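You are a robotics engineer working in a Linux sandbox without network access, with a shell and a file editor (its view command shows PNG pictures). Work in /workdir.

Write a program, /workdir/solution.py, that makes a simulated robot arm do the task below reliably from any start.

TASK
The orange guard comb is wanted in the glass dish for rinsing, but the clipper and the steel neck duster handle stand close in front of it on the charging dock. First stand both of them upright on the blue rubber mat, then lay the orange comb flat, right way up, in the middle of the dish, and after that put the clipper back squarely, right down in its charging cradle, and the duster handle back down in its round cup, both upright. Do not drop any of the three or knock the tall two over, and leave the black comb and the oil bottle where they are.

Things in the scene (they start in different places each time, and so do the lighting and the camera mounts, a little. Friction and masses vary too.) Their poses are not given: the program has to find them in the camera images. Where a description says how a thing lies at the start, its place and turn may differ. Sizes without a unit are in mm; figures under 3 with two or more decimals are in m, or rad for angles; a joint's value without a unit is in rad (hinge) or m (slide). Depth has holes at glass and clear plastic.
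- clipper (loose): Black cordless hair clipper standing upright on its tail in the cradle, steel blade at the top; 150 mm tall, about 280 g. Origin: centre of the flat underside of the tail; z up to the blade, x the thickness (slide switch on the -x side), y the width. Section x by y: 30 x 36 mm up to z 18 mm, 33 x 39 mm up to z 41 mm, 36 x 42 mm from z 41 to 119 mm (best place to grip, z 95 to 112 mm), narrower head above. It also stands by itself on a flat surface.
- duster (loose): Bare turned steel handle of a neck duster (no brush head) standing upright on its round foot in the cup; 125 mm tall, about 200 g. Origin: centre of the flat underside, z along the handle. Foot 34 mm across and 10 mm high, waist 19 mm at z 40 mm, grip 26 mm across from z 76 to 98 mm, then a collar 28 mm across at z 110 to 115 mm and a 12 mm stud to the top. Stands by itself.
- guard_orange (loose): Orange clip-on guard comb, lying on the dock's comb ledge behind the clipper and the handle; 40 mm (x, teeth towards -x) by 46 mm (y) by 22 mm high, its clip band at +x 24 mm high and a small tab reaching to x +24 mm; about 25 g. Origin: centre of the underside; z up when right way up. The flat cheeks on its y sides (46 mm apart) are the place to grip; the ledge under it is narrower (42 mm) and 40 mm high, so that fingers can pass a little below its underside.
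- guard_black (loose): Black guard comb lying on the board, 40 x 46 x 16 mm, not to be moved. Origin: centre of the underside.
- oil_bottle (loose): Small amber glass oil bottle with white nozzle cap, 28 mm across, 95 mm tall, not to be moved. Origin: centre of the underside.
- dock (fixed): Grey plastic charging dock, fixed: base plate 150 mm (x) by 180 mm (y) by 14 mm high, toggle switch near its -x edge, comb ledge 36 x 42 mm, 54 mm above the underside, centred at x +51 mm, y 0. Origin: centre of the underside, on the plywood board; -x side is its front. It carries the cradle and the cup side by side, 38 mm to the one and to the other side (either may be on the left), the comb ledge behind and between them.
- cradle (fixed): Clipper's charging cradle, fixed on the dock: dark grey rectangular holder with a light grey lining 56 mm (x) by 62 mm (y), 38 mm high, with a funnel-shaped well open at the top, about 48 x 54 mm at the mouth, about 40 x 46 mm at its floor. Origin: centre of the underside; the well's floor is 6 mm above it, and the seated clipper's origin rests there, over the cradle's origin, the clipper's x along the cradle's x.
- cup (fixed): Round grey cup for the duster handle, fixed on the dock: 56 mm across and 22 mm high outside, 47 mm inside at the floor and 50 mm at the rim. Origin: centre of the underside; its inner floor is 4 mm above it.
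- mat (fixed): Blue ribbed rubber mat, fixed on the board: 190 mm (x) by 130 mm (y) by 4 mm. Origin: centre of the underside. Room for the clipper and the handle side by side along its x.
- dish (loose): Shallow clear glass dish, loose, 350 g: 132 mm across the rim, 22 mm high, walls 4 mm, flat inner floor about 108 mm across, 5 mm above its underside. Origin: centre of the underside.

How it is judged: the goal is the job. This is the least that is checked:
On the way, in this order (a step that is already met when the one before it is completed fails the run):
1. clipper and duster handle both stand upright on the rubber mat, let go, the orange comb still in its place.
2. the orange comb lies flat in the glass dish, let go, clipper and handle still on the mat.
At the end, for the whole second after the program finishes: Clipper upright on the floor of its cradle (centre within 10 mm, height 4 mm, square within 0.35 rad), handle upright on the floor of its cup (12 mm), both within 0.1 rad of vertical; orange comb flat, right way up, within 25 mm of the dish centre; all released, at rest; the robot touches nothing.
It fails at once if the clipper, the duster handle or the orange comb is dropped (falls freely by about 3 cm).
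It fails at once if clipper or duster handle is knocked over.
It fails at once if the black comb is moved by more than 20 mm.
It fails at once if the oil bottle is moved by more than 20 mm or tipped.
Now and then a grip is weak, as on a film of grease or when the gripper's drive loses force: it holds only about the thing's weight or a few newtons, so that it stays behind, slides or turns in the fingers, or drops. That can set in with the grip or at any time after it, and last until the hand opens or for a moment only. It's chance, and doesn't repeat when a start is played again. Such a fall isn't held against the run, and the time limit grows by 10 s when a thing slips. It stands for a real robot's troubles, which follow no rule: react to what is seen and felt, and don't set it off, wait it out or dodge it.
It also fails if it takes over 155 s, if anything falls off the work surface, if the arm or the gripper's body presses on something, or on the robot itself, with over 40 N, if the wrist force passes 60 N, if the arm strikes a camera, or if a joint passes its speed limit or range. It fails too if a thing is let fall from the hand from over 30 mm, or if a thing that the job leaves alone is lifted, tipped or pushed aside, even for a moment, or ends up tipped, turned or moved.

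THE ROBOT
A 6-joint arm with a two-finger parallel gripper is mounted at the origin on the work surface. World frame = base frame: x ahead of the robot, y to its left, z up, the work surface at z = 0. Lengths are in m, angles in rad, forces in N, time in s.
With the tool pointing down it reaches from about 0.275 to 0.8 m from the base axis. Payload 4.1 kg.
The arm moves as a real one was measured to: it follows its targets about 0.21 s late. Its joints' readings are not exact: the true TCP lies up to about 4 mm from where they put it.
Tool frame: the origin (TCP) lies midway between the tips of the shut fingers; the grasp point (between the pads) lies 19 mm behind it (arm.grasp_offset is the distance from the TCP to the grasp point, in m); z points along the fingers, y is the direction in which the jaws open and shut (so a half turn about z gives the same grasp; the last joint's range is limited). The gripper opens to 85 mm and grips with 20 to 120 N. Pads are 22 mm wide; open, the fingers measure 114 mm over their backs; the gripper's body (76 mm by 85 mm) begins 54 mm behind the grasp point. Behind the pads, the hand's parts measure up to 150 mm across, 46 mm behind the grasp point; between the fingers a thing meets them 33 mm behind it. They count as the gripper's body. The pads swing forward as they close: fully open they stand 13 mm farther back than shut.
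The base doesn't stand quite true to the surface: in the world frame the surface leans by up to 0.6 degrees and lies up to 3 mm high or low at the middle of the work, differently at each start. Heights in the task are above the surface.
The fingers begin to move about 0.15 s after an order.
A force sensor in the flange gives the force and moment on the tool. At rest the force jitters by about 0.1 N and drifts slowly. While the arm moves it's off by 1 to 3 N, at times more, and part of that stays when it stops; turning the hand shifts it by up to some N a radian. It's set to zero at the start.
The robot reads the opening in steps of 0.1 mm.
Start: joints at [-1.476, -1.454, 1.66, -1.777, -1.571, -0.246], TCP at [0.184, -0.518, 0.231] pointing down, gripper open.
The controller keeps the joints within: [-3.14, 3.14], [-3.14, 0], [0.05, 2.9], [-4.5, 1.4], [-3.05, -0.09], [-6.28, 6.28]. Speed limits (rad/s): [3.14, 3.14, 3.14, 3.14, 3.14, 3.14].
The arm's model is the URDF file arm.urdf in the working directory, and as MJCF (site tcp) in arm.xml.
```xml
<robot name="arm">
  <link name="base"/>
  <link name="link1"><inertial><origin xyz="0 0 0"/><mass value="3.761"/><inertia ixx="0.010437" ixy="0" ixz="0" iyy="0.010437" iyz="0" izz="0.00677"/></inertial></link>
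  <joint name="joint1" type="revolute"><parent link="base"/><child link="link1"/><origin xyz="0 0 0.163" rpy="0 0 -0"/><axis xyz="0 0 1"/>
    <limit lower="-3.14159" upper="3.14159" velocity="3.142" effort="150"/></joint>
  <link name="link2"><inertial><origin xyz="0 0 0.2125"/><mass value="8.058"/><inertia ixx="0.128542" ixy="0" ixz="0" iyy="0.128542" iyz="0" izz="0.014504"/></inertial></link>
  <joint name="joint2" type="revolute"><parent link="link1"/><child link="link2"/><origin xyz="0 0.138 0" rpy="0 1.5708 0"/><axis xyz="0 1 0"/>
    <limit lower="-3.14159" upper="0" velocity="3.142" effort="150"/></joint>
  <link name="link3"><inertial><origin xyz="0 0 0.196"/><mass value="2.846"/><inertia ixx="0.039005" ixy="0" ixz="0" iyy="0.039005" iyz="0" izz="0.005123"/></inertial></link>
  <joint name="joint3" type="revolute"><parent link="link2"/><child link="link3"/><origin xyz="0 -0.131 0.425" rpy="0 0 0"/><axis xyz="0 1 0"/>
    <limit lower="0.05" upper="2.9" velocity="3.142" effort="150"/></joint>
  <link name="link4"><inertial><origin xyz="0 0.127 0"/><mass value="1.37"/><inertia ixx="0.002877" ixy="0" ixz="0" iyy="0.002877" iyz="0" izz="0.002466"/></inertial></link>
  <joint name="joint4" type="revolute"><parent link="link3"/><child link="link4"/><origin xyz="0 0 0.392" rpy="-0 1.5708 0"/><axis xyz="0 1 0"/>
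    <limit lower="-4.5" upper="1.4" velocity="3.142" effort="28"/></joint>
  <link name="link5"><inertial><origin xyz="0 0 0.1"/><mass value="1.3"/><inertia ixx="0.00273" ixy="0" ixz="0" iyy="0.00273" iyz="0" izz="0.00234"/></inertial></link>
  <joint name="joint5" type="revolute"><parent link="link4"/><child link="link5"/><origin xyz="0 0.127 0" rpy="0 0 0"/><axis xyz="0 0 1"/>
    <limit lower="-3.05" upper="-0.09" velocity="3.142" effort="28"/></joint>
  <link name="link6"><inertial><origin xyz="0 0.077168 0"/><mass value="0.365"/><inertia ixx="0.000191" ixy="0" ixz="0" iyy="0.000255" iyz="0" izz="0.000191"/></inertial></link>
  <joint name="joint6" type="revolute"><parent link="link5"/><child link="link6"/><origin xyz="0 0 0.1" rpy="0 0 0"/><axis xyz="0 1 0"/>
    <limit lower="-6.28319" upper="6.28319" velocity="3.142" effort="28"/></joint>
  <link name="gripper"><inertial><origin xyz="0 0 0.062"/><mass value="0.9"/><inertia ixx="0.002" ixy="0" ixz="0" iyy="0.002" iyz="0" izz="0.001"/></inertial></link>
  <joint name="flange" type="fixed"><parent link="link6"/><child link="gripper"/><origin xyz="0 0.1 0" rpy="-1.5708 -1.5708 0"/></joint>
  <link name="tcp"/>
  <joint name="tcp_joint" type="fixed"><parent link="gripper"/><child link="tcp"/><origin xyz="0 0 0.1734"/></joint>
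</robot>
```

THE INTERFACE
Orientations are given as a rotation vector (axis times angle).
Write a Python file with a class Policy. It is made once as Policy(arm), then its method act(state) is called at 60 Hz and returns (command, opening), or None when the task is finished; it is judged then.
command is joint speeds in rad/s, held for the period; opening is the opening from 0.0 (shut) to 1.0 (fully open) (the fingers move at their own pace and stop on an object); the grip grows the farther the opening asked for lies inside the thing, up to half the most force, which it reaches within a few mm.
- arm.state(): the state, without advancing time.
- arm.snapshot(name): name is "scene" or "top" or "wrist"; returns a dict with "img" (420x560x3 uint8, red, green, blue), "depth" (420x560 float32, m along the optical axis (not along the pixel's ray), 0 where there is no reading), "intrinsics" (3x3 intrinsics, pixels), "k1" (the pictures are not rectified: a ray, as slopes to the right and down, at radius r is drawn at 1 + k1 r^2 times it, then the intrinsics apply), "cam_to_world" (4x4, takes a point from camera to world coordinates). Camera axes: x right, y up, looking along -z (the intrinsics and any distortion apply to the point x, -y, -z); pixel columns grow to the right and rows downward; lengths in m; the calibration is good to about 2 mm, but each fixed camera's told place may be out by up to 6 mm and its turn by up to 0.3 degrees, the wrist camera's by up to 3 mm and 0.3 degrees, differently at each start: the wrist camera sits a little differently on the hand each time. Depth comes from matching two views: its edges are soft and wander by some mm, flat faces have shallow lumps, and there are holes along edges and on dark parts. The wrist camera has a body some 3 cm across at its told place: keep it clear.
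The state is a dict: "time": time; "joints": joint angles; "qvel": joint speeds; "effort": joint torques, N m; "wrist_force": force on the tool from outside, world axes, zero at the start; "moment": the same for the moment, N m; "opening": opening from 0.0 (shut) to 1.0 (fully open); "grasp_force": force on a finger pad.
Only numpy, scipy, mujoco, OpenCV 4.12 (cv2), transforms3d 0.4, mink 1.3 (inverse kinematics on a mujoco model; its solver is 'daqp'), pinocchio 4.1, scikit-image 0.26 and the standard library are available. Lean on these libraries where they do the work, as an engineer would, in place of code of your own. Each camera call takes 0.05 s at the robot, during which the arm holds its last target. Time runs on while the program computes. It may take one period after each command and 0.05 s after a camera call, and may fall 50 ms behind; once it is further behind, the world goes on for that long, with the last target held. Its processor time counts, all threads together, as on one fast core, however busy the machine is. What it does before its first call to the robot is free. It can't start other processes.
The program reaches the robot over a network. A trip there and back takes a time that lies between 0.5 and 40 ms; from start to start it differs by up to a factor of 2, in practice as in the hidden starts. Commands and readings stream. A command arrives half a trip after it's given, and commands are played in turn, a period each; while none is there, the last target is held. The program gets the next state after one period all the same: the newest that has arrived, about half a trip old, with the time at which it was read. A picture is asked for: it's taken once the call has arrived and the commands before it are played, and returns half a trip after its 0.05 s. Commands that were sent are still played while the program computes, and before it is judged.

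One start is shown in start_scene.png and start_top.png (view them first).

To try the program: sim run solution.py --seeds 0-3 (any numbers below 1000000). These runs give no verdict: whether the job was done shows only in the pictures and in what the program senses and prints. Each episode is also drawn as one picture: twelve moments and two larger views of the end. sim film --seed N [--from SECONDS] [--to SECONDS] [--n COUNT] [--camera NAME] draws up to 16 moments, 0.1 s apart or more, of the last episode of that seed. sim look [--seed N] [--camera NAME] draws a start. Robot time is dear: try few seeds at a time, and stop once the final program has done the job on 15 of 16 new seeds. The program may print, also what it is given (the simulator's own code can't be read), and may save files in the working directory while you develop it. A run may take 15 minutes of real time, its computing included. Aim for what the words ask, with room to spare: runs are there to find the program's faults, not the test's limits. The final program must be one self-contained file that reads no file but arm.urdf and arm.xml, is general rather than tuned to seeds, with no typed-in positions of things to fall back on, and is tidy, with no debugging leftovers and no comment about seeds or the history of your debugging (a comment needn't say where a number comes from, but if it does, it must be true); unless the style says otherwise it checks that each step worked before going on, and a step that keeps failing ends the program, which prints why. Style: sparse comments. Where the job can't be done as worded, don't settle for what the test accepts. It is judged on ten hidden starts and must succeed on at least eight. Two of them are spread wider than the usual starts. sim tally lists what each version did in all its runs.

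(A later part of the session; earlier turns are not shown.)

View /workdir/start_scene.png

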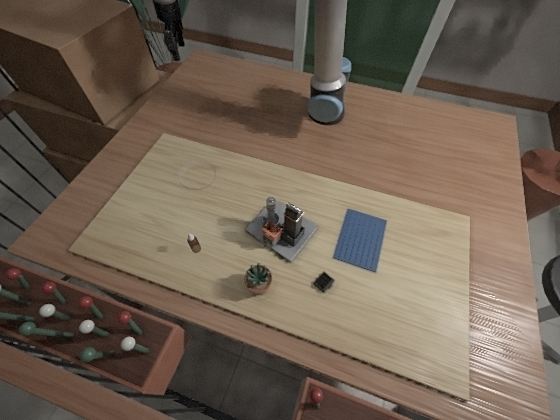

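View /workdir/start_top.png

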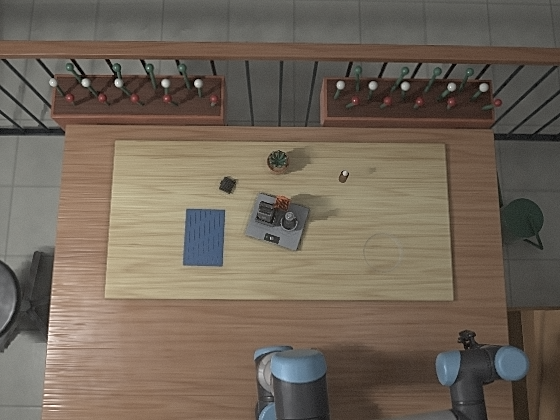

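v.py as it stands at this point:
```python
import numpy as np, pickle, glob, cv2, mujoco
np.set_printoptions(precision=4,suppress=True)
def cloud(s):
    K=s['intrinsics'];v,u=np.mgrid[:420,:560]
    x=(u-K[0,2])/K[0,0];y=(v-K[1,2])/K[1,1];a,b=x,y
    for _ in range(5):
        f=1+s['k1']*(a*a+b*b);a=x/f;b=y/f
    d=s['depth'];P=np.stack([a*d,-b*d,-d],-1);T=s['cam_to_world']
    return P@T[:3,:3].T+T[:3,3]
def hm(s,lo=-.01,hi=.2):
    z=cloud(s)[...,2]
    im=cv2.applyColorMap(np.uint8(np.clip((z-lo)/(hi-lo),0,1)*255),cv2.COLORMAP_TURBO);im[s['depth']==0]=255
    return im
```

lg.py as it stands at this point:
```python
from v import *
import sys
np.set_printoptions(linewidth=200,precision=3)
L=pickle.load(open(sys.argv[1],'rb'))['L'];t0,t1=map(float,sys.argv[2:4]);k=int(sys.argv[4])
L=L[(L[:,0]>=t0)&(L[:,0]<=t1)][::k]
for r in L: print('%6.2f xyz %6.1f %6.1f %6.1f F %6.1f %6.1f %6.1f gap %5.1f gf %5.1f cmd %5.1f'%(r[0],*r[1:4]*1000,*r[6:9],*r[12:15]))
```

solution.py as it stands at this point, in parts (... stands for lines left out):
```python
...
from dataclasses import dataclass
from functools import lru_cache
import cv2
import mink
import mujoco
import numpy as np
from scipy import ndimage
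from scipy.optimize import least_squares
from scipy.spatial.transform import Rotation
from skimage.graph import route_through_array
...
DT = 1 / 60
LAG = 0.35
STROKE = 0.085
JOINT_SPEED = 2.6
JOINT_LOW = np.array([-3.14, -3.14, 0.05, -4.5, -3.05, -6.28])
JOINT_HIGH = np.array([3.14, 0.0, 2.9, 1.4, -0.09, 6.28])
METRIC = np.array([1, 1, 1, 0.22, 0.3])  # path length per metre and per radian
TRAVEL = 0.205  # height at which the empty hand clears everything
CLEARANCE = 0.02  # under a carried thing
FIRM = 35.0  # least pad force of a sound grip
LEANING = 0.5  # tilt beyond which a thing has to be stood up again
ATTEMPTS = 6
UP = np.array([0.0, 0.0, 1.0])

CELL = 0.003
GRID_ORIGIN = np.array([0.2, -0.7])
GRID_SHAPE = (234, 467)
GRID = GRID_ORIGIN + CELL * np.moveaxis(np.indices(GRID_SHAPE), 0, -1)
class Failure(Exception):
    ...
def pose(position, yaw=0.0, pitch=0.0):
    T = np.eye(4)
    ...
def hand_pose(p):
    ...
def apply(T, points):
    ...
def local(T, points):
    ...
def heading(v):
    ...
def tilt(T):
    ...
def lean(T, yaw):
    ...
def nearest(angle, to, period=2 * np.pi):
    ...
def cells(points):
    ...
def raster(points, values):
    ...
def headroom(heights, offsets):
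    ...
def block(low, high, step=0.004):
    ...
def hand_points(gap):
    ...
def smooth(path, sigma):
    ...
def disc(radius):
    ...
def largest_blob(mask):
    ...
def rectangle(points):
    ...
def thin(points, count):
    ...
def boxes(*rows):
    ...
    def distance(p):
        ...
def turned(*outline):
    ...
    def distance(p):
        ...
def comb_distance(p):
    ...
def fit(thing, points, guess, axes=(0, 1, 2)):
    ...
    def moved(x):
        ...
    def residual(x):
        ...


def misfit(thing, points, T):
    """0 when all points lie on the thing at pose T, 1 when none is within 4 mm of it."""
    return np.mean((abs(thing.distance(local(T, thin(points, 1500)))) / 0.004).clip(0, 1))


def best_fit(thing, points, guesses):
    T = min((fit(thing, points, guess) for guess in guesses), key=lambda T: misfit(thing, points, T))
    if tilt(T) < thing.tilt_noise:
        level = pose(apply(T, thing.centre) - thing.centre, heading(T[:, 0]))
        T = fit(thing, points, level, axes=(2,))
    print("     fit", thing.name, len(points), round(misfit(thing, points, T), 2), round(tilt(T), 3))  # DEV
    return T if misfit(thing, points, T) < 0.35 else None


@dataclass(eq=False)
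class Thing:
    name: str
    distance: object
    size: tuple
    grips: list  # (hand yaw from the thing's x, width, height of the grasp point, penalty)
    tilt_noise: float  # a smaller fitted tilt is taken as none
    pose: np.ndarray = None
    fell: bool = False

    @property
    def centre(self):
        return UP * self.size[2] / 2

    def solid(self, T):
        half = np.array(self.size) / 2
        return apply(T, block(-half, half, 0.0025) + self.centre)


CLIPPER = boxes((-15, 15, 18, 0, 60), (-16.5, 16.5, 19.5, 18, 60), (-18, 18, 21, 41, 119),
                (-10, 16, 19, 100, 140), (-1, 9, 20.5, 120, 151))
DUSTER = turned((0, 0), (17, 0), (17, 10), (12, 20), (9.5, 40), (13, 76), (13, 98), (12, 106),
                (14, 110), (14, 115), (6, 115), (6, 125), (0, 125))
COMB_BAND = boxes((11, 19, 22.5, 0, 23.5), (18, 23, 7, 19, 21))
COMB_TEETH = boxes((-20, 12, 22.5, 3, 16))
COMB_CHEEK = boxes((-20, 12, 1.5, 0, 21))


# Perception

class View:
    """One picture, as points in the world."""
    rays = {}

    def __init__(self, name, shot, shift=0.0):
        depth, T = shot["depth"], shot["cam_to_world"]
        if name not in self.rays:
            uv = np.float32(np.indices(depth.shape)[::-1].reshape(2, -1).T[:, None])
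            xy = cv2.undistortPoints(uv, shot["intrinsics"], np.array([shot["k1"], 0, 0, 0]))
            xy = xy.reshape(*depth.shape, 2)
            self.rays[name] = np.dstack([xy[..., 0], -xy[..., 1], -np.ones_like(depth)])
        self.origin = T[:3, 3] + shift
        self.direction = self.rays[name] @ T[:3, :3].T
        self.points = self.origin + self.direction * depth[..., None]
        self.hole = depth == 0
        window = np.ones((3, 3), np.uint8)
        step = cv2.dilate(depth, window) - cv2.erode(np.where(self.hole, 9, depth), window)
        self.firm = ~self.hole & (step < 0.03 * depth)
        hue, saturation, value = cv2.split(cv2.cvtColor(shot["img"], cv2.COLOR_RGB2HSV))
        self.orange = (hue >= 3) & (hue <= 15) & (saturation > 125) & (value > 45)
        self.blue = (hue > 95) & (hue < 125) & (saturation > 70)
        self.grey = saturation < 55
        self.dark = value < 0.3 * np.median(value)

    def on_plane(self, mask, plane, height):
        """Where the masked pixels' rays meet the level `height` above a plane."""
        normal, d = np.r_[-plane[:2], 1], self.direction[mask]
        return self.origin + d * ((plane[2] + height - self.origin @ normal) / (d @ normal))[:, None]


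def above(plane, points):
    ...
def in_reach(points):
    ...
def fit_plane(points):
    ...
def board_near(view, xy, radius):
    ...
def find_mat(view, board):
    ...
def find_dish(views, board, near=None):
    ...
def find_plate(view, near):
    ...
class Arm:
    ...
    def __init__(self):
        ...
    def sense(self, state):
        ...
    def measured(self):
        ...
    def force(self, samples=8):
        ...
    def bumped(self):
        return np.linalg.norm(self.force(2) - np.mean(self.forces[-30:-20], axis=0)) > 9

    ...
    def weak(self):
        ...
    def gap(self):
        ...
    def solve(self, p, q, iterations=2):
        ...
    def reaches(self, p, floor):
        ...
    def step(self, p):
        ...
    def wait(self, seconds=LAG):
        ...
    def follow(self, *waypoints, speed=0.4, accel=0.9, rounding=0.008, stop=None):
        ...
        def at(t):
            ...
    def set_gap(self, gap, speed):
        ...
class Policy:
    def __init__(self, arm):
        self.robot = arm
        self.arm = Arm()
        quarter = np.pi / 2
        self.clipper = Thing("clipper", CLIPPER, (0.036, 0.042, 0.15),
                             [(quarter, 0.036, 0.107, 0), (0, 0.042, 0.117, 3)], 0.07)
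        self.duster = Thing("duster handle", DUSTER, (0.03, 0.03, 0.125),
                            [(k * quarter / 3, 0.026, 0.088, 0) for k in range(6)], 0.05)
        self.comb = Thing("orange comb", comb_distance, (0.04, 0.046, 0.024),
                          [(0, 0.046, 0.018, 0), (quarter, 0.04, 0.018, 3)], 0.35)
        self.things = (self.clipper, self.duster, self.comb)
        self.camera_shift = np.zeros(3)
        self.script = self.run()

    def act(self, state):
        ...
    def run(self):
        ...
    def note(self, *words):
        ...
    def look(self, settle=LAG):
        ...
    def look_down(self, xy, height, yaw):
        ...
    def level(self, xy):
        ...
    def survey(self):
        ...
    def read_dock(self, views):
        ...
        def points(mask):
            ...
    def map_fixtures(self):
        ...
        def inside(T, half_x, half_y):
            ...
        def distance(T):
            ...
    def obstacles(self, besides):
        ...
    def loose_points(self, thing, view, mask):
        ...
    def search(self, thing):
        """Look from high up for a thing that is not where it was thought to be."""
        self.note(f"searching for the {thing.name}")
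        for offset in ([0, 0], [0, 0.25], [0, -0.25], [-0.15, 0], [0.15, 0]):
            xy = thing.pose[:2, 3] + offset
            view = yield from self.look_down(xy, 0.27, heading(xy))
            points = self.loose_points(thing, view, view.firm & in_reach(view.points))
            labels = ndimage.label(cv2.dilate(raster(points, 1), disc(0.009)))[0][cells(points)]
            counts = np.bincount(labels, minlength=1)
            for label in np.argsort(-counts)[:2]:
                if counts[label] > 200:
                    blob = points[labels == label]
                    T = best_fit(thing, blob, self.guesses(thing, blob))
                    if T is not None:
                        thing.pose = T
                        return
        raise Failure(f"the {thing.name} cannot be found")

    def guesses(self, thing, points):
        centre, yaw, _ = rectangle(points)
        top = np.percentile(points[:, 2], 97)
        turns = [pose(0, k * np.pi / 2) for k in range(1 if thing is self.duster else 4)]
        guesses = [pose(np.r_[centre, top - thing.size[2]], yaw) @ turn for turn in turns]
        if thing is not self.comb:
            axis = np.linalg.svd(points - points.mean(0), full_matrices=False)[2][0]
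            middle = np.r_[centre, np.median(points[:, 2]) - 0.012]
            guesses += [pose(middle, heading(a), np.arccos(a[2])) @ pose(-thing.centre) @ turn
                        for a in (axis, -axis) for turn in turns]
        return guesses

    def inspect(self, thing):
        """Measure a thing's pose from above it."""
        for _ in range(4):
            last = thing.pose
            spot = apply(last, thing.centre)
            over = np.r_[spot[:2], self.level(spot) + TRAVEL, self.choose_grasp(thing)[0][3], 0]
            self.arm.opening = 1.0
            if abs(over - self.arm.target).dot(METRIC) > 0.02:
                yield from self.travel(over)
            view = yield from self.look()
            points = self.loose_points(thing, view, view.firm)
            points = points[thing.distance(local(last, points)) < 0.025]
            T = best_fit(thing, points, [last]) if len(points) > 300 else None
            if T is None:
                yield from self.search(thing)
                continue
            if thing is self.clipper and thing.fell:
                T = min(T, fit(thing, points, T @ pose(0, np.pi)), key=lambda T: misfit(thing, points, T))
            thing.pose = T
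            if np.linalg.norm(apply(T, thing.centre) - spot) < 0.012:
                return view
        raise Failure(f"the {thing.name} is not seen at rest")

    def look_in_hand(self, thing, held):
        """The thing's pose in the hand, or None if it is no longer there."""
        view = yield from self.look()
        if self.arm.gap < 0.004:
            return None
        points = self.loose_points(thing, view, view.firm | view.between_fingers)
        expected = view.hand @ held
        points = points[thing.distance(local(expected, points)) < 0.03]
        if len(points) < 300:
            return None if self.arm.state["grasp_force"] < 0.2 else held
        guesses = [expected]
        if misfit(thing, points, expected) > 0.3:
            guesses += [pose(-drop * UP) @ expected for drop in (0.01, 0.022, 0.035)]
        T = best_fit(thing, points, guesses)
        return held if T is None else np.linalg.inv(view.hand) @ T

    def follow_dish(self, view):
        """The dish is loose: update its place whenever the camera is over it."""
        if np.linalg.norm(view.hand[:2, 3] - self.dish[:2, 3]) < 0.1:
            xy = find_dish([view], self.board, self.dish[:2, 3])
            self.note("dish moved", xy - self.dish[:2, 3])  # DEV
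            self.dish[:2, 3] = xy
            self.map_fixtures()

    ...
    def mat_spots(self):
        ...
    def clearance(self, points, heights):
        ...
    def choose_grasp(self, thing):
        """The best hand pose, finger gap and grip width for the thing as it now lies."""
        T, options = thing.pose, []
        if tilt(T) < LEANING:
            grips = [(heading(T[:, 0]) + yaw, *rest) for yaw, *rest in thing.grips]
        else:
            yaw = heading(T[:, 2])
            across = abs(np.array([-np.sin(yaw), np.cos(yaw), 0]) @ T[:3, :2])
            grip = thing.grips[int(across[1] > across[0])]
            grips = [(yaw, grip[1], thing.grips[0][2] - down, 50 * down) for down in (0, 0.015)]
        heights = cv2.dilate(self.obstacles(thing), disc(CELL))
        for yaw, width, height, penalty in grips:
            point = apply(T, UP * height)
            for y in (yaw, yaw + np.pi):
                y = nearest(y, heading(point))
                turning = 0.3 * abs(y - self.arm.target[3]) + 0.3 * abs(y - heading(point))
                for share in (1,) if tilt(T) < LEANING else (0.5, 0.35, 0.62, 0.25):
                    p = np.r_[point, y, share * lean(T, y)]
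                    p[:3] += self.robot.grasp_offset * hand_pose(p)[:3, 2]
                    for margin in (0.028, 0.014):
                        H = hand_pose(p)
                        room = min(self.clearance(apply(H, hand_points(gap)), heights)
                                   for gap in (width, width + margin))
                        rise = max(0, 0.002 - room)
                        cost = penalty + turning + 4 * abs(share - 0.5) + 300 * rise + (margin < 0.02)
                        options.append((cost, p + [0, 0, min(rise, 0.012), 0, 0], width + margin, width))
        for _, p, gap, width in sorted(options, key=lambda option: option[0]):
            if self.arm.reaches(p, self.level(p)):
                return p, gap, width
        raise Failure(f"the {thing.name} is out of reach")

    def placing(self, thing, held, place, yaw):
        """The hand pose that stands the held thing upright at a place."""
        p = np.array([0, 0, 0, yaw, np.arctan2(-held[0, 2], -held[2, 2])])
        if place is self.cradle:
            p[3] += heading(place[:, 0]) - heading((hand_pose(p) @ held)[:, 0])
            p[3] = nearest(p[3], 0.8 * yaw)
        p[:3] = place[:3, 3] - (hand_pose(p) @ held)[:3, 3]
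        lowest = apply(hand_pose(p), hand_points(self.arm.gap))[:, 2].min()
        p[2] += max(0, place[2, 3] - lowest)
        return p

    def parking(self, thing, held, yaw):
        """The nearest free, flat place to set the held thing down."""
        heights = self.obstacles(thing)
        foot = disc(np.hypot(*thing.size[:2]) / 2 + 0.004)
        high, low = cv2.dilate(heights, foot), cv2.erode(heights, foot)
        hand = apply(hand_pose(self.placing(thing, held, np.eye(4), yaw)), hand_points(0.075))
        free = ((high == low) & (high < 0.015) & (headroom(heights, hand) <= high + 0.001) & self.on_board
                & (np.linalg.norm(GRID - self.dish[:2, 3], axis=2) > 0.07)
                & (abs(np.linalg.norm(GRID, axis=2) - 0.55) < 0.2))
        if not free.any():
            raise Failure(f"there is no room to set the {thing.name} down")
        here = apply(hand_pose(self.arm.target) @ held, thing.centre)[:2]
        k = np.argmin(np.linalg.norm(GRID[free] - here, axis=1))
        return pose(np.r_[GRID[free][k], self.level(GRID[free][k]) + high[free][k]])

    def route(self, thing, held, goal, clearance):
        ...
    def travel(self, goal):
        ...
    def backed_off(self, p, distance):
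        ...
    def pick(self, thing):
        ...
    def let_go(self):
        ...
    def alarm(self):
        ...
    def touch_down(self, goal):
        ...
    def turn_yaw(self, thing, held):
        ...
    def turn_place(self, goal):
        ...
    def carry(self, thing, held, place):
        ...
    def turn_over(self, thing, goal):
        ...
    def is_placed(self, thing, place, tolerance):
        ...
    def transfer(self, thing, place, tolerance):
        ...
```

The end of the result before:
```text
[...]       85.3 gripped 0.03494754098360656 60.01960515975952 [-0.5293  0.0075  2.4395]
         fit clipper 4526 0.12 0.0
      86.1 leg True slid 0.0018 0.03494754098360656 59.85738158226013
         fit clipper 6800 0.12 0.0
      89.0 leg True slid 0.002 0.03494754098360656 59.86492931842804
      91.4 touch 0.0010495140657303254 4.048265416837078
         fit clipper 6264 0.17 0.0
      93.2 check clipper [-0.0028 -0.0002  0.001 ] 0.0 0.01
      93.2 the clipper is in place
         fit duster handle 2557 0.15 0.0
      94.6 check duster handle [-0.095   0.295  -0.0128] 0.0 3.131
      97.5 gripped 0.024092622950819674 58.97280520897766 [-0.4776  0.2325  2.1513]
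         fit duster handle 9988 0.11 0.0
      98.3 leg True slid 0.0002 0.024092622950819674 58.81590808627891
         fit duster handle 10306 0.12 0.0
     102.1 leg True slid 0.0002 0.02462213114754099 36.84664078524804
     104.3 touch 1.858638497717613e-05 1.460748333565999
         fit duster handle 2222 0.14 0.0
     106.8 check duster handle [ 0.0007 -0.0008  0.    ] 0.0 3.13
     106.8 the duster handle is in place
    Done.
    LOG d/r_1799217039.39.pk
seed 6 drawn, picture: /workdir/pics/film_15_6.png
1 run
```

```bash
cd /workdir; python - <<'E'
from v import *
import solution as S
d=pickle.load(open('d/r_1799216948.01.pk','rb'))
A=[];B=[]
for t in (51,52.6,54,61.7,69,73,80.8,87.4):
    n,tt,s,st=min(d['shots'],key=lambda s:abs(s[1]-t))
    v=S.View(n,s);m=S.largest_blob(v.orange);r,c=[int(x.mean()) for x in np.nonzero(m)]
    if t<53: r,c=200,280
    h=120 if t in(51,52.6,61.7,73) else 60
    sl=np.s_[max(r-h,0):r+h,c-h:c+h];z=np.median(v.points[sl][...,2][v.orange[sl]])
    A.append(np.vstack([cv2.resize(s['img'][sl][...,::-1],(280,280),interpolation=2),cv2.resize(hm(s,z-.025,z+.02)[sl],(280,280),interpolation=0)]))
cv2.imwrite('m.png',np.hstack(A))
E
python lg.py d/r_1799217039.39.pk 101 104.5 6
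```

View /workdir/m.png

```bash
cd /workdir; sim film --seed 6 --from 26 --to 47 --n 16
```

```text
101.00 xyz  559.3   47.4  127.4 F   -7.5   -6.1   -1.6 gap  24.1 gf  58.8 cmd   0.0
101.10 xyz  570.2   47.1  135.9 F   -7.4   -5.6   -2.4 gap  24.1 gf  58.8 cmd   0.0
101.20 xyz  579.3   47.1  139.6 F   -9.9   -6.5   -2.2 gap  24.1 gf  58.9 cmd   0.0
101.30 xyz  592.4   47.3  139.8 F   -7.1   -6.2   -2.4 gap  24.5 gf  43.4 cmd   0.0
101.40 xyz  609.0   49.1  139.7 F   -8.2   -5.3   -1.8 gap  24.6 gf  37.1 cmd   0.0
101.50 xyz  622.3   53.1  139.6 F   -8.3   -6.5   -0.9 gap  24.6 gf  36.9 cmd   0.0
101.60 xyz  630.3   56.9  139.5 F   -5.9   -5.2   -2.7 gap  24.6 gf  36.9 cmd   0.0
101.70 xyz  633.5   58.6  139.5 F   -6.2   -5.4   -1.9 gap  24.6 gf  36.9 cmd   0.0
101.80 xyz  633.8   58.8  139.5 F   -6.8   -6.0   -1.5 gap  24.6 gf  36.8 cmd   0.0
101.90 xyz  633.8   58.8  139.5 F   -7.7   -5.7   -1.7 gap  24.6 gf  36.8 cmd   0.0
102.00 xyz  633.8   58.8  139.5 F   -6.9   -6.4   -1.4 gap  24.6 gf  36.8 cmd   0.0
102.10 xyz  633.8   58.8  139.5 F   -7.3   -5.7   -1.7 gap  24.6 gf  36.8 cmd   0.0
102.26 xyz  633.7   58.8  138.6 F   -7.0   -5.3   -1.8 gap  24.6 gf  36.8 cmd   0.0
102.36 xyz  633.7   58.8  134.0 F   -7.2   -5.7   -1.4 gap  24.6 gf  36.8 cmd   0.0
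102.46 xyz  633.7   58.8  128.0 F   -7.8   -5.7   -1.8 gap  24.6 gf  36.8 cmd   0.0
102.56 xyz  633.7   58.8  122.0 F   -7.3   -4.9   -1.6 gap  24.6 gf  36.8 cmd   0.0
102.66 xyz  633.7   58.8  116.0 F   -7.1   -5.6   -1.2 gap  24.6 gf  36.8 cmd   0.0
102.76 xyz  633.7   58.8  110.5 F   -6.8   -5.1   -1.4 gap  24.6 gf  36.8 cmd   0.0
102.86 xyz  633.7   58.8  108.5 F   -7.5   -5.6   -2.2 gap  24.6 gf  36.8 cmd   0.0
102.96 xyz  633.7   58.8  108.5 F   -7.3   -5.7   -1.7 gap  24.6 gf  36.9 cmd   0.0
103.06 xyz  633.7   58.8  108.5 F   -7.1   -5.8   -2.1 gap  24.6 gf  36.9 cmd   0.0
103.16 xyz  633.7   58.8  108.5 F   -7.3   -5.4   -1.4 gap  24.6 gf  36.9 cmd   0.0
103.26 xyz  633.7   58.8  107.5 F   -7.2   -5.7   -1.6 gap  24.6 gf  36.9 cmd   0.0
103.36 xyz  633.7   58.8  106.5 F   -7.0   -5.3   -1.1 gap  24.6 gf  36.9 cmd   0.0
103.46 xyz  633.7   58.8  105.5 F   -7.5   -5.5   -1.7 gap  24.6 gf  36.9 cmd   0.0
103.56 xyz  633.7   58.8  104.5 F   -7.0   -5.4   -1.4 gap  24.6 gf  36.9 cmd   0.0
103.66 xyz  633.7   58.8  103.5 F   -7.0   -5.9   -1.9 gap  24.6 gf  36.9 cmd   0.0
103.76 xyz  633.7   58.8  102.5 F   -6.8   -5.6   -1.3 gap  24.6 gf  36.9 cmd   0.0
103.86 xyz  633.7   58.8  101.5 F   -6.8   -5.4   -1.2 gap  24.6 gf  36.9 cmd   0.0
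103.96 xyz  633.7   58.8  100.5 F   -7.2   -5.5   -1.3 gap  24.6 gf  36.9 cmd   0.0
104.06 xyz  633.7   58.8   99.5 F   -7.4   -6.0    2.7 gap  24.6 gf  37.3 cmd   0.0
104.16 xyz  633.7   58.8  101.7 F   -7.4   -5.1    3.9 gap  24.6 gf  36.9 cmd   0.0
104.26 xyz  633.7   58.8  101.7 F   -6.9   -5.7    0.3 gap  24.6 gf  36.4 cmd   0.0
104.36 xyz  633.7   58.8  101.7 F   -6.8   -5.5   -1.4 gap  24.6 gf  36.1 cmd  26.3
104.46 xyz  633.7   58.8  101.7 F   -6.8   -5.8   -1.4 gap  24.6 gf  36.1 cmd  31.3
```

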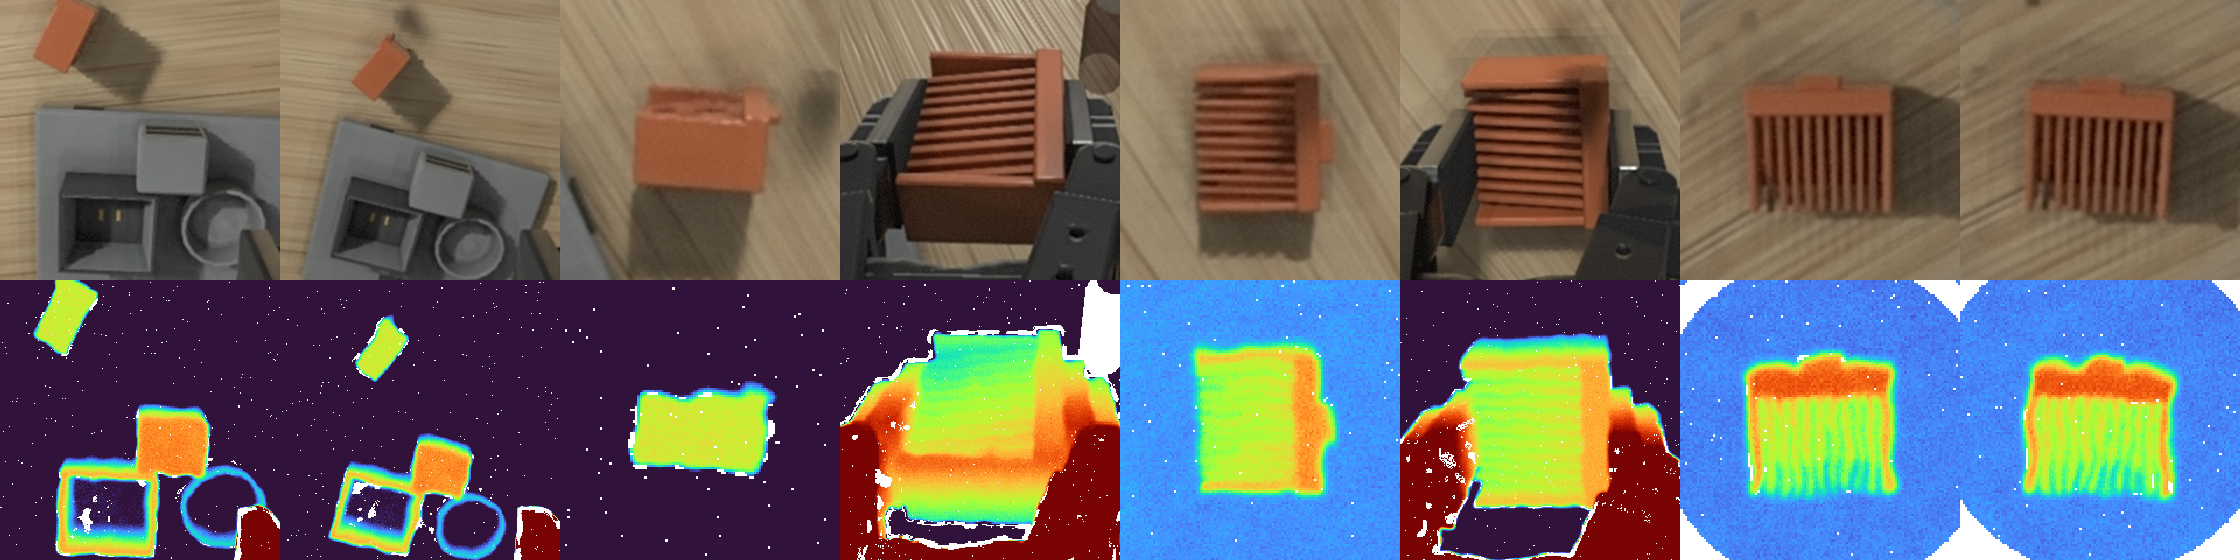

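```text
picture: /workdir/pics/part_1_6.png
```

View /workdir/pics/part_1_6.png

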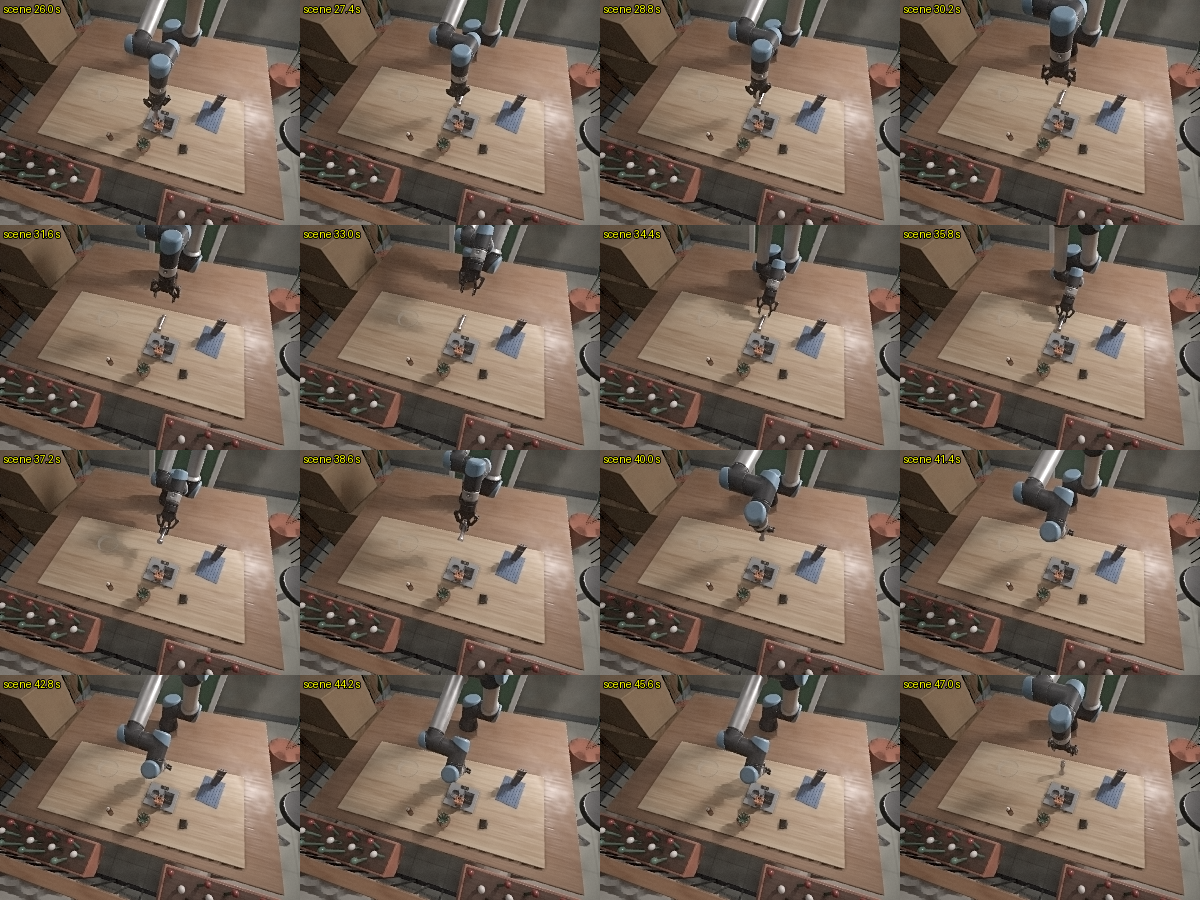

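```bash
cd /workdir; cp solution.py v2.py; cat > ed.py <<'E'
s=open('solution.py').read()
def rep(a,b,c=1):
    global s
    assert a in s,a
    s=s.replace(a,b,c)
def between(a,b,new):
    global s
    i=s.index(a);j=s.index(b,i) if b else len(s);s=s[:i]+new+s[j:]
def save(): open('solution.py','w').write(s)
E
python - <<'E'
import ed
from ed import rep,between,save
between('def best_fit(','@dataclass','''def best_fit(thing, view, points, guesses, floor=None):
    """The pose that best explains the points, or None. `floor` gives a resting thing's support."""
    def cost(T):
        total = misfit(thing, points, T) + 0.5 * view.sees_through(apply(T, thing.core))
        if floor:
            total += 15 * np.clip(abs(floor(thing.solid(T, 0.008))) - 0.003, 0, 0.02)
        return total

    T = min((fit(thing, points, guess) for guess in sorted(guesses, key=cost)[:8]), key=cost)
    if tilt(T) < thing.tilt_noise:
        level = pose(apply(T, thing.centre) - thing.centre, heading(T[:, 0]))
        level = fit(thing, points, level, axes=(2,))
        T = level if cost(level) < cost(T) + 0.06 else T
    print("     fit", thing.name, len(points), round(misfit(thing, points, T), 2), round(cost(T), 2), round(tilt(T), 3))  # DEV
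    return T if misfit(thing, points, T) < 0.35 and cost(T) < 0.55 else None


''')
rep('''    size: tuple
''','''    core: np.ndarray  # points inside it, which no camera can see past
    size: tuple
''')
rep('def solid(self, T):','def solid(self, T, step=0.0025):');rep('block(-half, half, 0.0025)','block(-half, half, step)')
rep('''COMB_CHEEK = boxes((-20, 12, 1.5, 0, 21))
''','''COMB_CHEEK = boxes((-20, 12, 1.5, 0, 21))
CLIPPER_CORE = block([-0.013, -0.016, 0.002], [0.013, 0.016, 0.117], 0.01)
DUSTER_CORE = block([-0.006, -0.006, 0.002], [0.006, 0.006, 0.113], 0.01)
COMB_CORE = np.vstack([block([0.013, -0.02, 0.02], [0.018, 0.02, 0.022]),
                       block([0.017, -0.02, 0.002], [0.018, 0.02, 0.018], 0.008),
                       block([0.02, -0.005, 0.0195], [0.022, 0.005, 0.0205], 0.003),
                       block([-0.017, -0.021, 0.003], [0.011, 0.021, 0.012], 0.008)])
SQUARE_TURNS = [np.block([[R, np.zeros((3, 1))], [0, 0, 0, 1]])
                for R in Rotation.create_group("O").as_matrix()]
''')
rep('CLIPPER, (0.036','CLIPPER, CLIPPER_CORE, (0.036');rep('DUSTER, (0.03','DUSTER, DUSTER_CORE, (0.03');rep('comb_distance, (0.04','comb_distance, COMB_CORE, (0.04')
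rep('''        self.origin = T[:3, 3] + shift
''','''        self.shot = shot
        self.origin = T[:3, 3] + shift
''')
rep('''    def on_plane(''','''    def sees_through(self, points):
        """The share of the points that lie in what the picture shows to be empty space."""
        shot = self.shot
        p = (points - self.origin) @ shot["cam_to_world"][:3, :3] * [1, -1, -1]
        uv = cv2.projectPoints(p, np.zeros(3), np.zeros(3), shot["intrinsics"], np.array([shot["k1"], 0, 0, 0]))[0]
        depth = ndimage.map_coordinates(shot["depth"], uv[:, 0].T[::-1], order=0)
        return np.mean(((depth - p[:, 2] - 0.003) / 0.005).clip(0, 1))

    def on_plane(''')
rep('best_fit(thing, blob, self.guesses(thing, blob))','best_fit(thing, view, blob, self.guesses(thing, blob), self.floor(thing))')
between('    def guesses(','    def inspect(','''    def floor(self, thing):
        """A function that gives how far some points hover over what could bear the thing."""
        heights = self.obstacles(thing)
        return lambda points: max(self.clearance(points, heights), min(0, above(self.board, points).min()))

    def guesses(self, thing, points):
        """Rough poses for a thing that may have come to rest in any way."""
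        axes = np.linalg.svd(points - points.mean(0), full_matrices=False)[2]
        if thing is self.comb:
            normal, guesses = axes[2] * np.sign(axes[2, 2]), []
            for base in (np.eye(4), pose(0, heading(normal), np.arccos(normal[2]))):
                p = local(base, points)
                top = np.percentile(p[:, 2], 95)
                centre, yaw, _ = rectangle(p[p[:, 2] > top - 0.016])
                guesses += [base @ pose(np.r_[centre, top - abs(turn[2, :3]) @ thing.size / 2], yaw)
                            @ turn @ pose(-thing.centre) for turn in SQUARE_TURNS]
            return guesses
        centre, yaw, _ = rectangle(points)
        turns = [pose(0, k * np.pi / 2) for k in range(1 if thing is self.duster else 4)]
        standing = pose(np.r_[centre, np.percentile(points[:, 2], 97) - thing.size[2]], yaw)
        middle = np.r_[centre, np.median(points[:, 2]) - 0.012]
        lying = [pose(middle, heading(a), np.arccos(a[2])) @ pose(-thing.centre) for a in (axes[0], -axes[0])]
        return [T @ turn for T in (standing, *lying) for turn in turns]

''')
between('            T = best_fit(thing, points, [last])','            thing.pose = T\n            if np','''            T = None
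            if len(points) > 300:
                guesses = [last] + (self.guesses(thing, points) if thing.fell else [])
                T = best_fit(thing, view, points, guesses, self.floor(thing))
            if T is None:
                thing.fell = True
                yield from self.search(thing)
                continue
''')
between('''        if len(points) < 300:
            return None if''','    def follow_dish','''        guesses = [expected]
        if len(points) > 300:
            if misfit(thing, points, expected) > 0.25:
                guesses += [pose(-drop * UP) @ expected for drop in (0.01, 0.022, 0.035)]
            T = best_fit(thing, view, points, guesses)
            if T is not None:
                return np.linalg.inv(view.hand) @ T
        return held if self.arm.state["grasp_force"] > 0.2 else None

''')
between('''            yaw = heading(T[:, 2])
''','        heights = cv2.dilate(self.obstacles','''            yaw = heading(T[:, 2] if tilt(T) < UPSIDE_DOWN else T[:, 0])
            along = np.argmax(abs(np.array([-np.sin(yaw), np.cos(yaw), 0]) @ T[:3, :2]))
            width = thing.grips[0][1] if thing is self.duster else thing.size[along]
            grips = [(yaw, width, thing.grips[0][2] - down, 50 * down) for down in (0, 0.007, 0.015)]
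''')
rep('share * lean(T, y)]','share * np.clip(lean(T, y), -np.pi / 2, np.pi / 2)]')
rep('ATTEMPTS = 6','UPSIDE_DOWN = 2.4  # tilt beyond which that takes two quarter turns\nATTEMPTS = 7')
between('''        """The hand pose that stands the held''','    def parking','''        """The hand pose that sets the held thing down at a place, upright if the wrist allows."""
        pitch = np.arctan2(-held[0, 2], -held[2, 2])
        p = np.array([0, 0, 0, yaw, pitch if abs(pitch) < 1.4 else pitch - np.sign(pitch) * np.pi / 2])
        if place is self.cradle:
            p[3] += heading(place[:, 0]) - heading((hand_pose(p) @ held)[:, 0])
            p[3] = nearest(p[3], 0.8 * yaw)
        H = hand_pose(p)
        lowest = min(thing.solid(H @ held, 1)[:, 2].min(), apply(H, hand_points(self.arm.gap))[:, 2].min())
        p[:3] = place[:3, 3] - np.r_[apply(H @ held, thing.centre)[:2], lowest]
        return p

''')
rep('axis=0)) > 9','axis=0)) > 12')
save()
E
cat > off.py <<'E'
from v import *
import solution as S, time, sys
class R:
    grasp_offset=.0187
    def snapshot(s,n): return s.shot
def drive(g):
    try:
        while 1: next(g)
    except StopIteration as e: return e.value
def load(f):
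    d=pickle.load(open(f,'rb'));r=R();P=S.Policy(r);vars(P).update(d['vars'])
    for t in P.things:t.pose=S.pose([.2,-.7,0])
    def view(t):
        n,tt,s,st=min(d['shots'],key=lambda s:abs(s[1]-t));r.shot=s;P.arm.sense(st);return drive(P.look())
    return P,view
def comb(P,v):
    p=P.loose_points(P.comb,v,v.firm);c=np.median(p,0);p=p[np.linalg.norm(p-c,axis=1)<.05]
    t0=time.time();T=S.best_fit(P.comb,v,p,P.guesses(P.comb,p),P.floor(P.comb));print(None if T is None else (T[:3,0],T[:3,2],S.above(P.board,S.apply(T,P.comb.centre))),time.time()-t0)
    out=[]
    for g in P.guesses(P.comb,p)[:24]:
        T=S.fit(P.comb,p,g);out.append(np.r_[S.misfit(P.comb,p,T),v.sees_through(S.apply(T,P.comb.core)),P.floor(P.comb)(P.comb.solid(T,.008)),T[:3,0],T[:3,2]])
    out=np.array(out);c=out[:,0]+.5*out[:,1]+15*np.clip(abs(out[:,2])-.003,0,.02);k=np.argsort(c)[:5];print(np.round(np.c_[c,out][k],3))
if __name__=='__main__':
    P,view=load(sys.argv[1])
    for t in sys.argv[2:]: print('T',t);comb(P,view(float(t)))
E
python off.py d/r_1799216948.01.pk 44 52.6 54 69 80.8
```

```text
T 44
     fit orange comb 2910 0.07 0.09 0.0
(array([ 0.9946, -0.1035,  0.    ]), array([0., 0., 1.]), np.float64(0.0661849819589545)) 0.8136022090911865
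[[ 0.093  0.066  0.053  0.     0.995 -0.097  0.006 -0.008 -0.019  1.   ]
 [ 0.145  0.059  0.171  0.    -0.954  0.055 -0.294  0.295  0.007 -0.955]
 [ 0.145  0.059  0.172  0.    -0.948  0.086 -0.307  0.309  0.016 -0.951]
 [ 0.179  0.061  0.236  0.    -0.974  0.073 -0.213  0.214  0.009 -0.977]
 [ 0.179  0.062  0.236  0.     0.991 -0.11   0.07   0.072  0.01  -0.997]]
T 52.6
     fit orange comb 1032 0.08 0.1 1.623
(array([ 0.8327, -0.5526, -0.0345]), array([ 0.5507,  0.8331, -0.0524]), np.float64(0.02464906282486623)) 0.9111635684967041
[[ 0.117  0.087  0.06   0.     0.869 -0.493 -0.025  0.491  0.869 -0.06 ]
 [ 0.119  0.072  0.094 -0.    -0.931  0.36  -0.055 -0.351 -0.927 -0.129]
 [ 0.119  0.072  0.094 -0.    -0.931  0.361 -0.055 -0.352 -0.927 -0.129]
 [ 0.129  0.089  0.08   0.001 -0.966  0.258 -0.021  0.259  0.966 -0.025]
 [ 0.131  0.089  0.085  0.001 -0.965  0.262 -0.02   0.263  0.964 -0.028]]
T 54
     fit orange comb 1722 0.08 0.1 1.584
(array([ 0.8636, -0.5035, -0.0239]), array([-0.5039, -0.8637, -0.013 ]), np.float64(0.024219124305565637)) 0.7559714317321777
[[ 0.1    0.08   0.04   0.001  0.872 -0.489 -0.028 -0.489 -0.872 -0.017]
 [ 0.104  0.079  0.049  0.001  0.864 -0.504 -0.024 -0.504 -0.864 -0.013]
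 [ 0.111  0.098  0.026  0.     0.753 -0.653 -0.08   0.658  0.751  0.057]
 [ 0.128  0.078  0.1    0.    -0.91   0.415 -0.009 -0.413 -0.907 -0.076]
 [ 0.131  0.078  0.107  0.    -0.904  0.427 -0.011 -0.425 -0.902 -0.077]]
T 69
     fit orange comb 3032 0.08 0.08 0.0
(array([ 0.8748, -0.4844,  0.    ]), array([0., 0., 1.]), np.float64(0.013452646562226821)) 0.8609018325805664
[[ 0.069  0.059  0.021 -0.     0.851 -0.496 -0.171  0.154 -0.076  0.985]
 [ 0.076  0.049  0.054 -0.     0.865 -0.5   -0.032 -0.031  0.009 -0.999]
 [ 0.199  0.083  0.232  0.003 -0.92   0.39  -0.046  0.043 -0.016 -0.999]
 [ 0.226  0.082  0.271  0.004 -0.918  0.396 -0.015  0.006 -0.024 -1.   ]
 [ 0.227  0.108  0.188 -0.005 -0.435 -0.848 -0.302 -0.377 -0.132  0.917]]
T 80.8
     fit orange comb 2454 0.06 0.08 0.0
(array([ 0.867 , -0.4984,  0.    ]), array([0., 0., 1.]), np.float64(0.01719504799653957)) 0.8625710010528564
[[ 0.081  0.058  0.046  0.     0.869 -0.489 -0.073  0.056 -0.05   0.997]
 [ 0.147  0.064  0.165  0.     0.883 -0.466  0.051  0.057 -0.002 -0.998]
 [ 0.202  0.083  0.238  0.    -0.869  0.458 -0.187  0.192 -0.037 -0.981]
 [ 0.202  0.083  0.239  0.    -0.869  0.457 -0.189  0.194 -0.037 -0.98 ]
 [ 0.204  0.083  0.243  0.    -0.868  0.46  -0.186  0.191 -0.036 -0.981]]
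```

```bash
cd /workdir; python - <<'E'
import ed
from ed import rep,between,save
rep('''        return total

''','''        return total + 0.025 * (T[:3, 2] @ thing.pose[:3, 2] < 0.7)

''')
rep('''            T = best_fit(thing, view, points, guesses)
''','''            if thing is self.comb and thing.fell:
                guesses += [expected @ pose(thing.centre) @ turn @ pose(-thing.centre) for turn in SQUARE_TURNS]
            T = best_fit(thing, view, points, guesses)
''')
save()
E
cat > flip.py <<'E'

_Q=Policy
class Policy(_Q):
    def run(s):
        yield from s.survey()
        clipper,duster,comb=s.things
        for thing,spot in zip((clipper,duster),s.mat_spots()): yield from s.transfer(thing,spot,.018)
        yield from s.inspect(comb)
        arm=s.arm
        g,gap,w=s.choose_grasp(comb);g[4]=1.1*SIGN;g[:3]=apply(comb.pose,UP*.016)+.0187*hand_pose(g)[:3,2]
        s.choose_grasp=lambda t:(g,gap,w)
        held=yield from s.pick(comb);del s.choose_grasp
        up=arm.target+[0,0,.08,0,0];yield from arm.follow(up,speed=.15)
        xy=(s.dock[:2,3]+s.dish[:2,3])/2+[.02,0];p=np.r_[xy,up[2],up[3]+np.pi/2,0];yield from arm.follow(p)
        p[4]=-1.15*SIGN;yield from arm.follow(p)
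        p[2]=s.level(xy)+(.03 if SIGN<0 else .05);yield from arm.follow(p,speed=.1);yield from arm.wait(.4)
        comb.pose=pose(np.r_[xy,.02]);comb.fell=True
        yield from s.let_go()
        yield from s.transfer(comb,s.dish,.015)
E
(cat solution.py devtail.py; echo "SIGN=1"; cat flip.py) > dev_f.py; sim run dev_f.py --seeds 3 | tail -n +22
```

```text
      26.9 leg True slid 0.0005 0.024092622950819674 58.84214210938808
         fit duster handle 10173 0.11 0.11 0.0
      30.8 leg True slid 0.0004 0.024092622950819674 58.84290332965975
      32.7 touch -0.0004918985983969476 5.696415525121937
         fit duster handle 2529 0.15 0.15 0.0
      35.2 check duster handle [ 0.0008 -0.0009 -0.0006] 0.0 -2.808
      35.2 the duster handle is in place
         fit orange comb 2962 0.06 0.07 0.0
      41.3 gripped 0.045008196721311476 62.22064127214253 [ 0.0837 -0.2714  1.6863]
         fit orange comb 3013 0.05 0.11 3.001
         fit orange comb 2984 0.06 0.1 3.074
      52.4 check orange comb [ 0.042  -0.1481  0.0345] 3.074 -1.551
      56.9 gripped 0.044611065573770495 60.29273718595505 [-0.6745  0.1073  2.8007]
         fit orange comb 6709 0.02 0.05 1.77
      61.0 leg True slid 0.0017 0.044611065573770495 60.74466437101364
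         fit orange comb 7808 0.03 0.05 1.569
      62.7 leg True slid 0.0012 0.044611065573770495 60.74820667505264
      65.3 touch -0.001503905207692155 4.382124572391321
         fit orange comb 2019 0.04 0.11 1.743
      68.7 check orange comb [ 0.057  -0.0767  0.0157] 1.743 1.458
      73.2 gripped 0.044875819672131154 61.26081179827452 [-0.1135  0.0449  3.0464]
         fit orange comb 4990 0.02 0.07 2.975
      77.9 leg True slid 0.0045 0.044875819672131154 61.05157306417823
         fit orange comb 4435 0.03 0.06 1.58
      81.9 leg True slid 0.0041 0.044875819672131154 61.06833938509226
         fit orange comb 4113 0.03 0.06 1.567
      83.2 leg True slid 0.0044 0.044875819672131154 61.06901329010725
      85.9 touch -0.0003855283065159129 2.9263432772237894
         fit orange comb 1999 0.04 0.11 1.722
      89.1 check orange comb [ 0.108  -0.091   0.0154] 1.722 1.426
      93.6 gripped 0.044875819672131154 61.69852031394839 [-0.4158 -0.1085  2.3461]
         fit orange comb 4731 0.02 0.06 2.994
      98.2 leg True slid 0.0043 0.044875819672131154 61.451053004711866
         fit orange comb 4229 0.02 0.05 1.573
     102.3 leg True slid 0.0041 0.044875819672131154 61.42133815214038
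     105.8 touch -0.0005368982840853881 3.3885581931385653
         fit orange comb 2054 0.04 0.11 1.742
     109.1 check orange comb [ 0.1087 -0.094   0.0154] 1.742 1.61
     113.5 gripped 0.045140573770491806 61.48485376528697 [-0.055  -0.1242  1.5041]
         fit orange comb 4298 0.02 0.07 3.063
     118.2 leg True slid 0.0068 0.045140573770491806 61.12591611796233
         fit orange comb 4163 0.02 0.03 1.587
     122.1 leg True slid 0.0048 0.045140573770491806 61.12491803411103
     125.6 touch -1.0768547693263547e-05 3.7823834535518923
         fit orange comb 2009 0.04 0.1 1.732
     128.8 check orange comb [ 0.1078 -0.0957  0.0152] 1.732 1.565
     133.3 gripped 0.045140573770491806 61.234813635237515 [-0.1403 -0.0779  1.6578]
         fit orange comb 4262 0.02 0.06 0.0
     137.9 leg True slid 0.003 0.045140573770491806 61.060287163127214
         fit orange comb 4181 0.01 0.05 3.073
     139.0 leg True slid 0.0061 0.045140573770491806 61.05919241235824
         fit orange comb 4056 0.02 0.03 1.572
     143.2 leg True slid 0.0061 0.045140573770491806 61.06166929967003
         fit orange comb 4223 0.02 0.03 1.627
     144.3 leg True slid 0.005 0.045140573770491806 61.06200213893317
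     147.7 touch -0.0001569120250143139 4.358741119985668
         fit orange comb 1947 0.04 0.1 1.723
     150.9 check orange comb [ 0.1071 -0.0951  0.0154] 1.723 1.723
    LOG d/r_1799217586.46.pk
seed 3 drawn, picture: /workdir/pics/film_16_3.png
1 run
```

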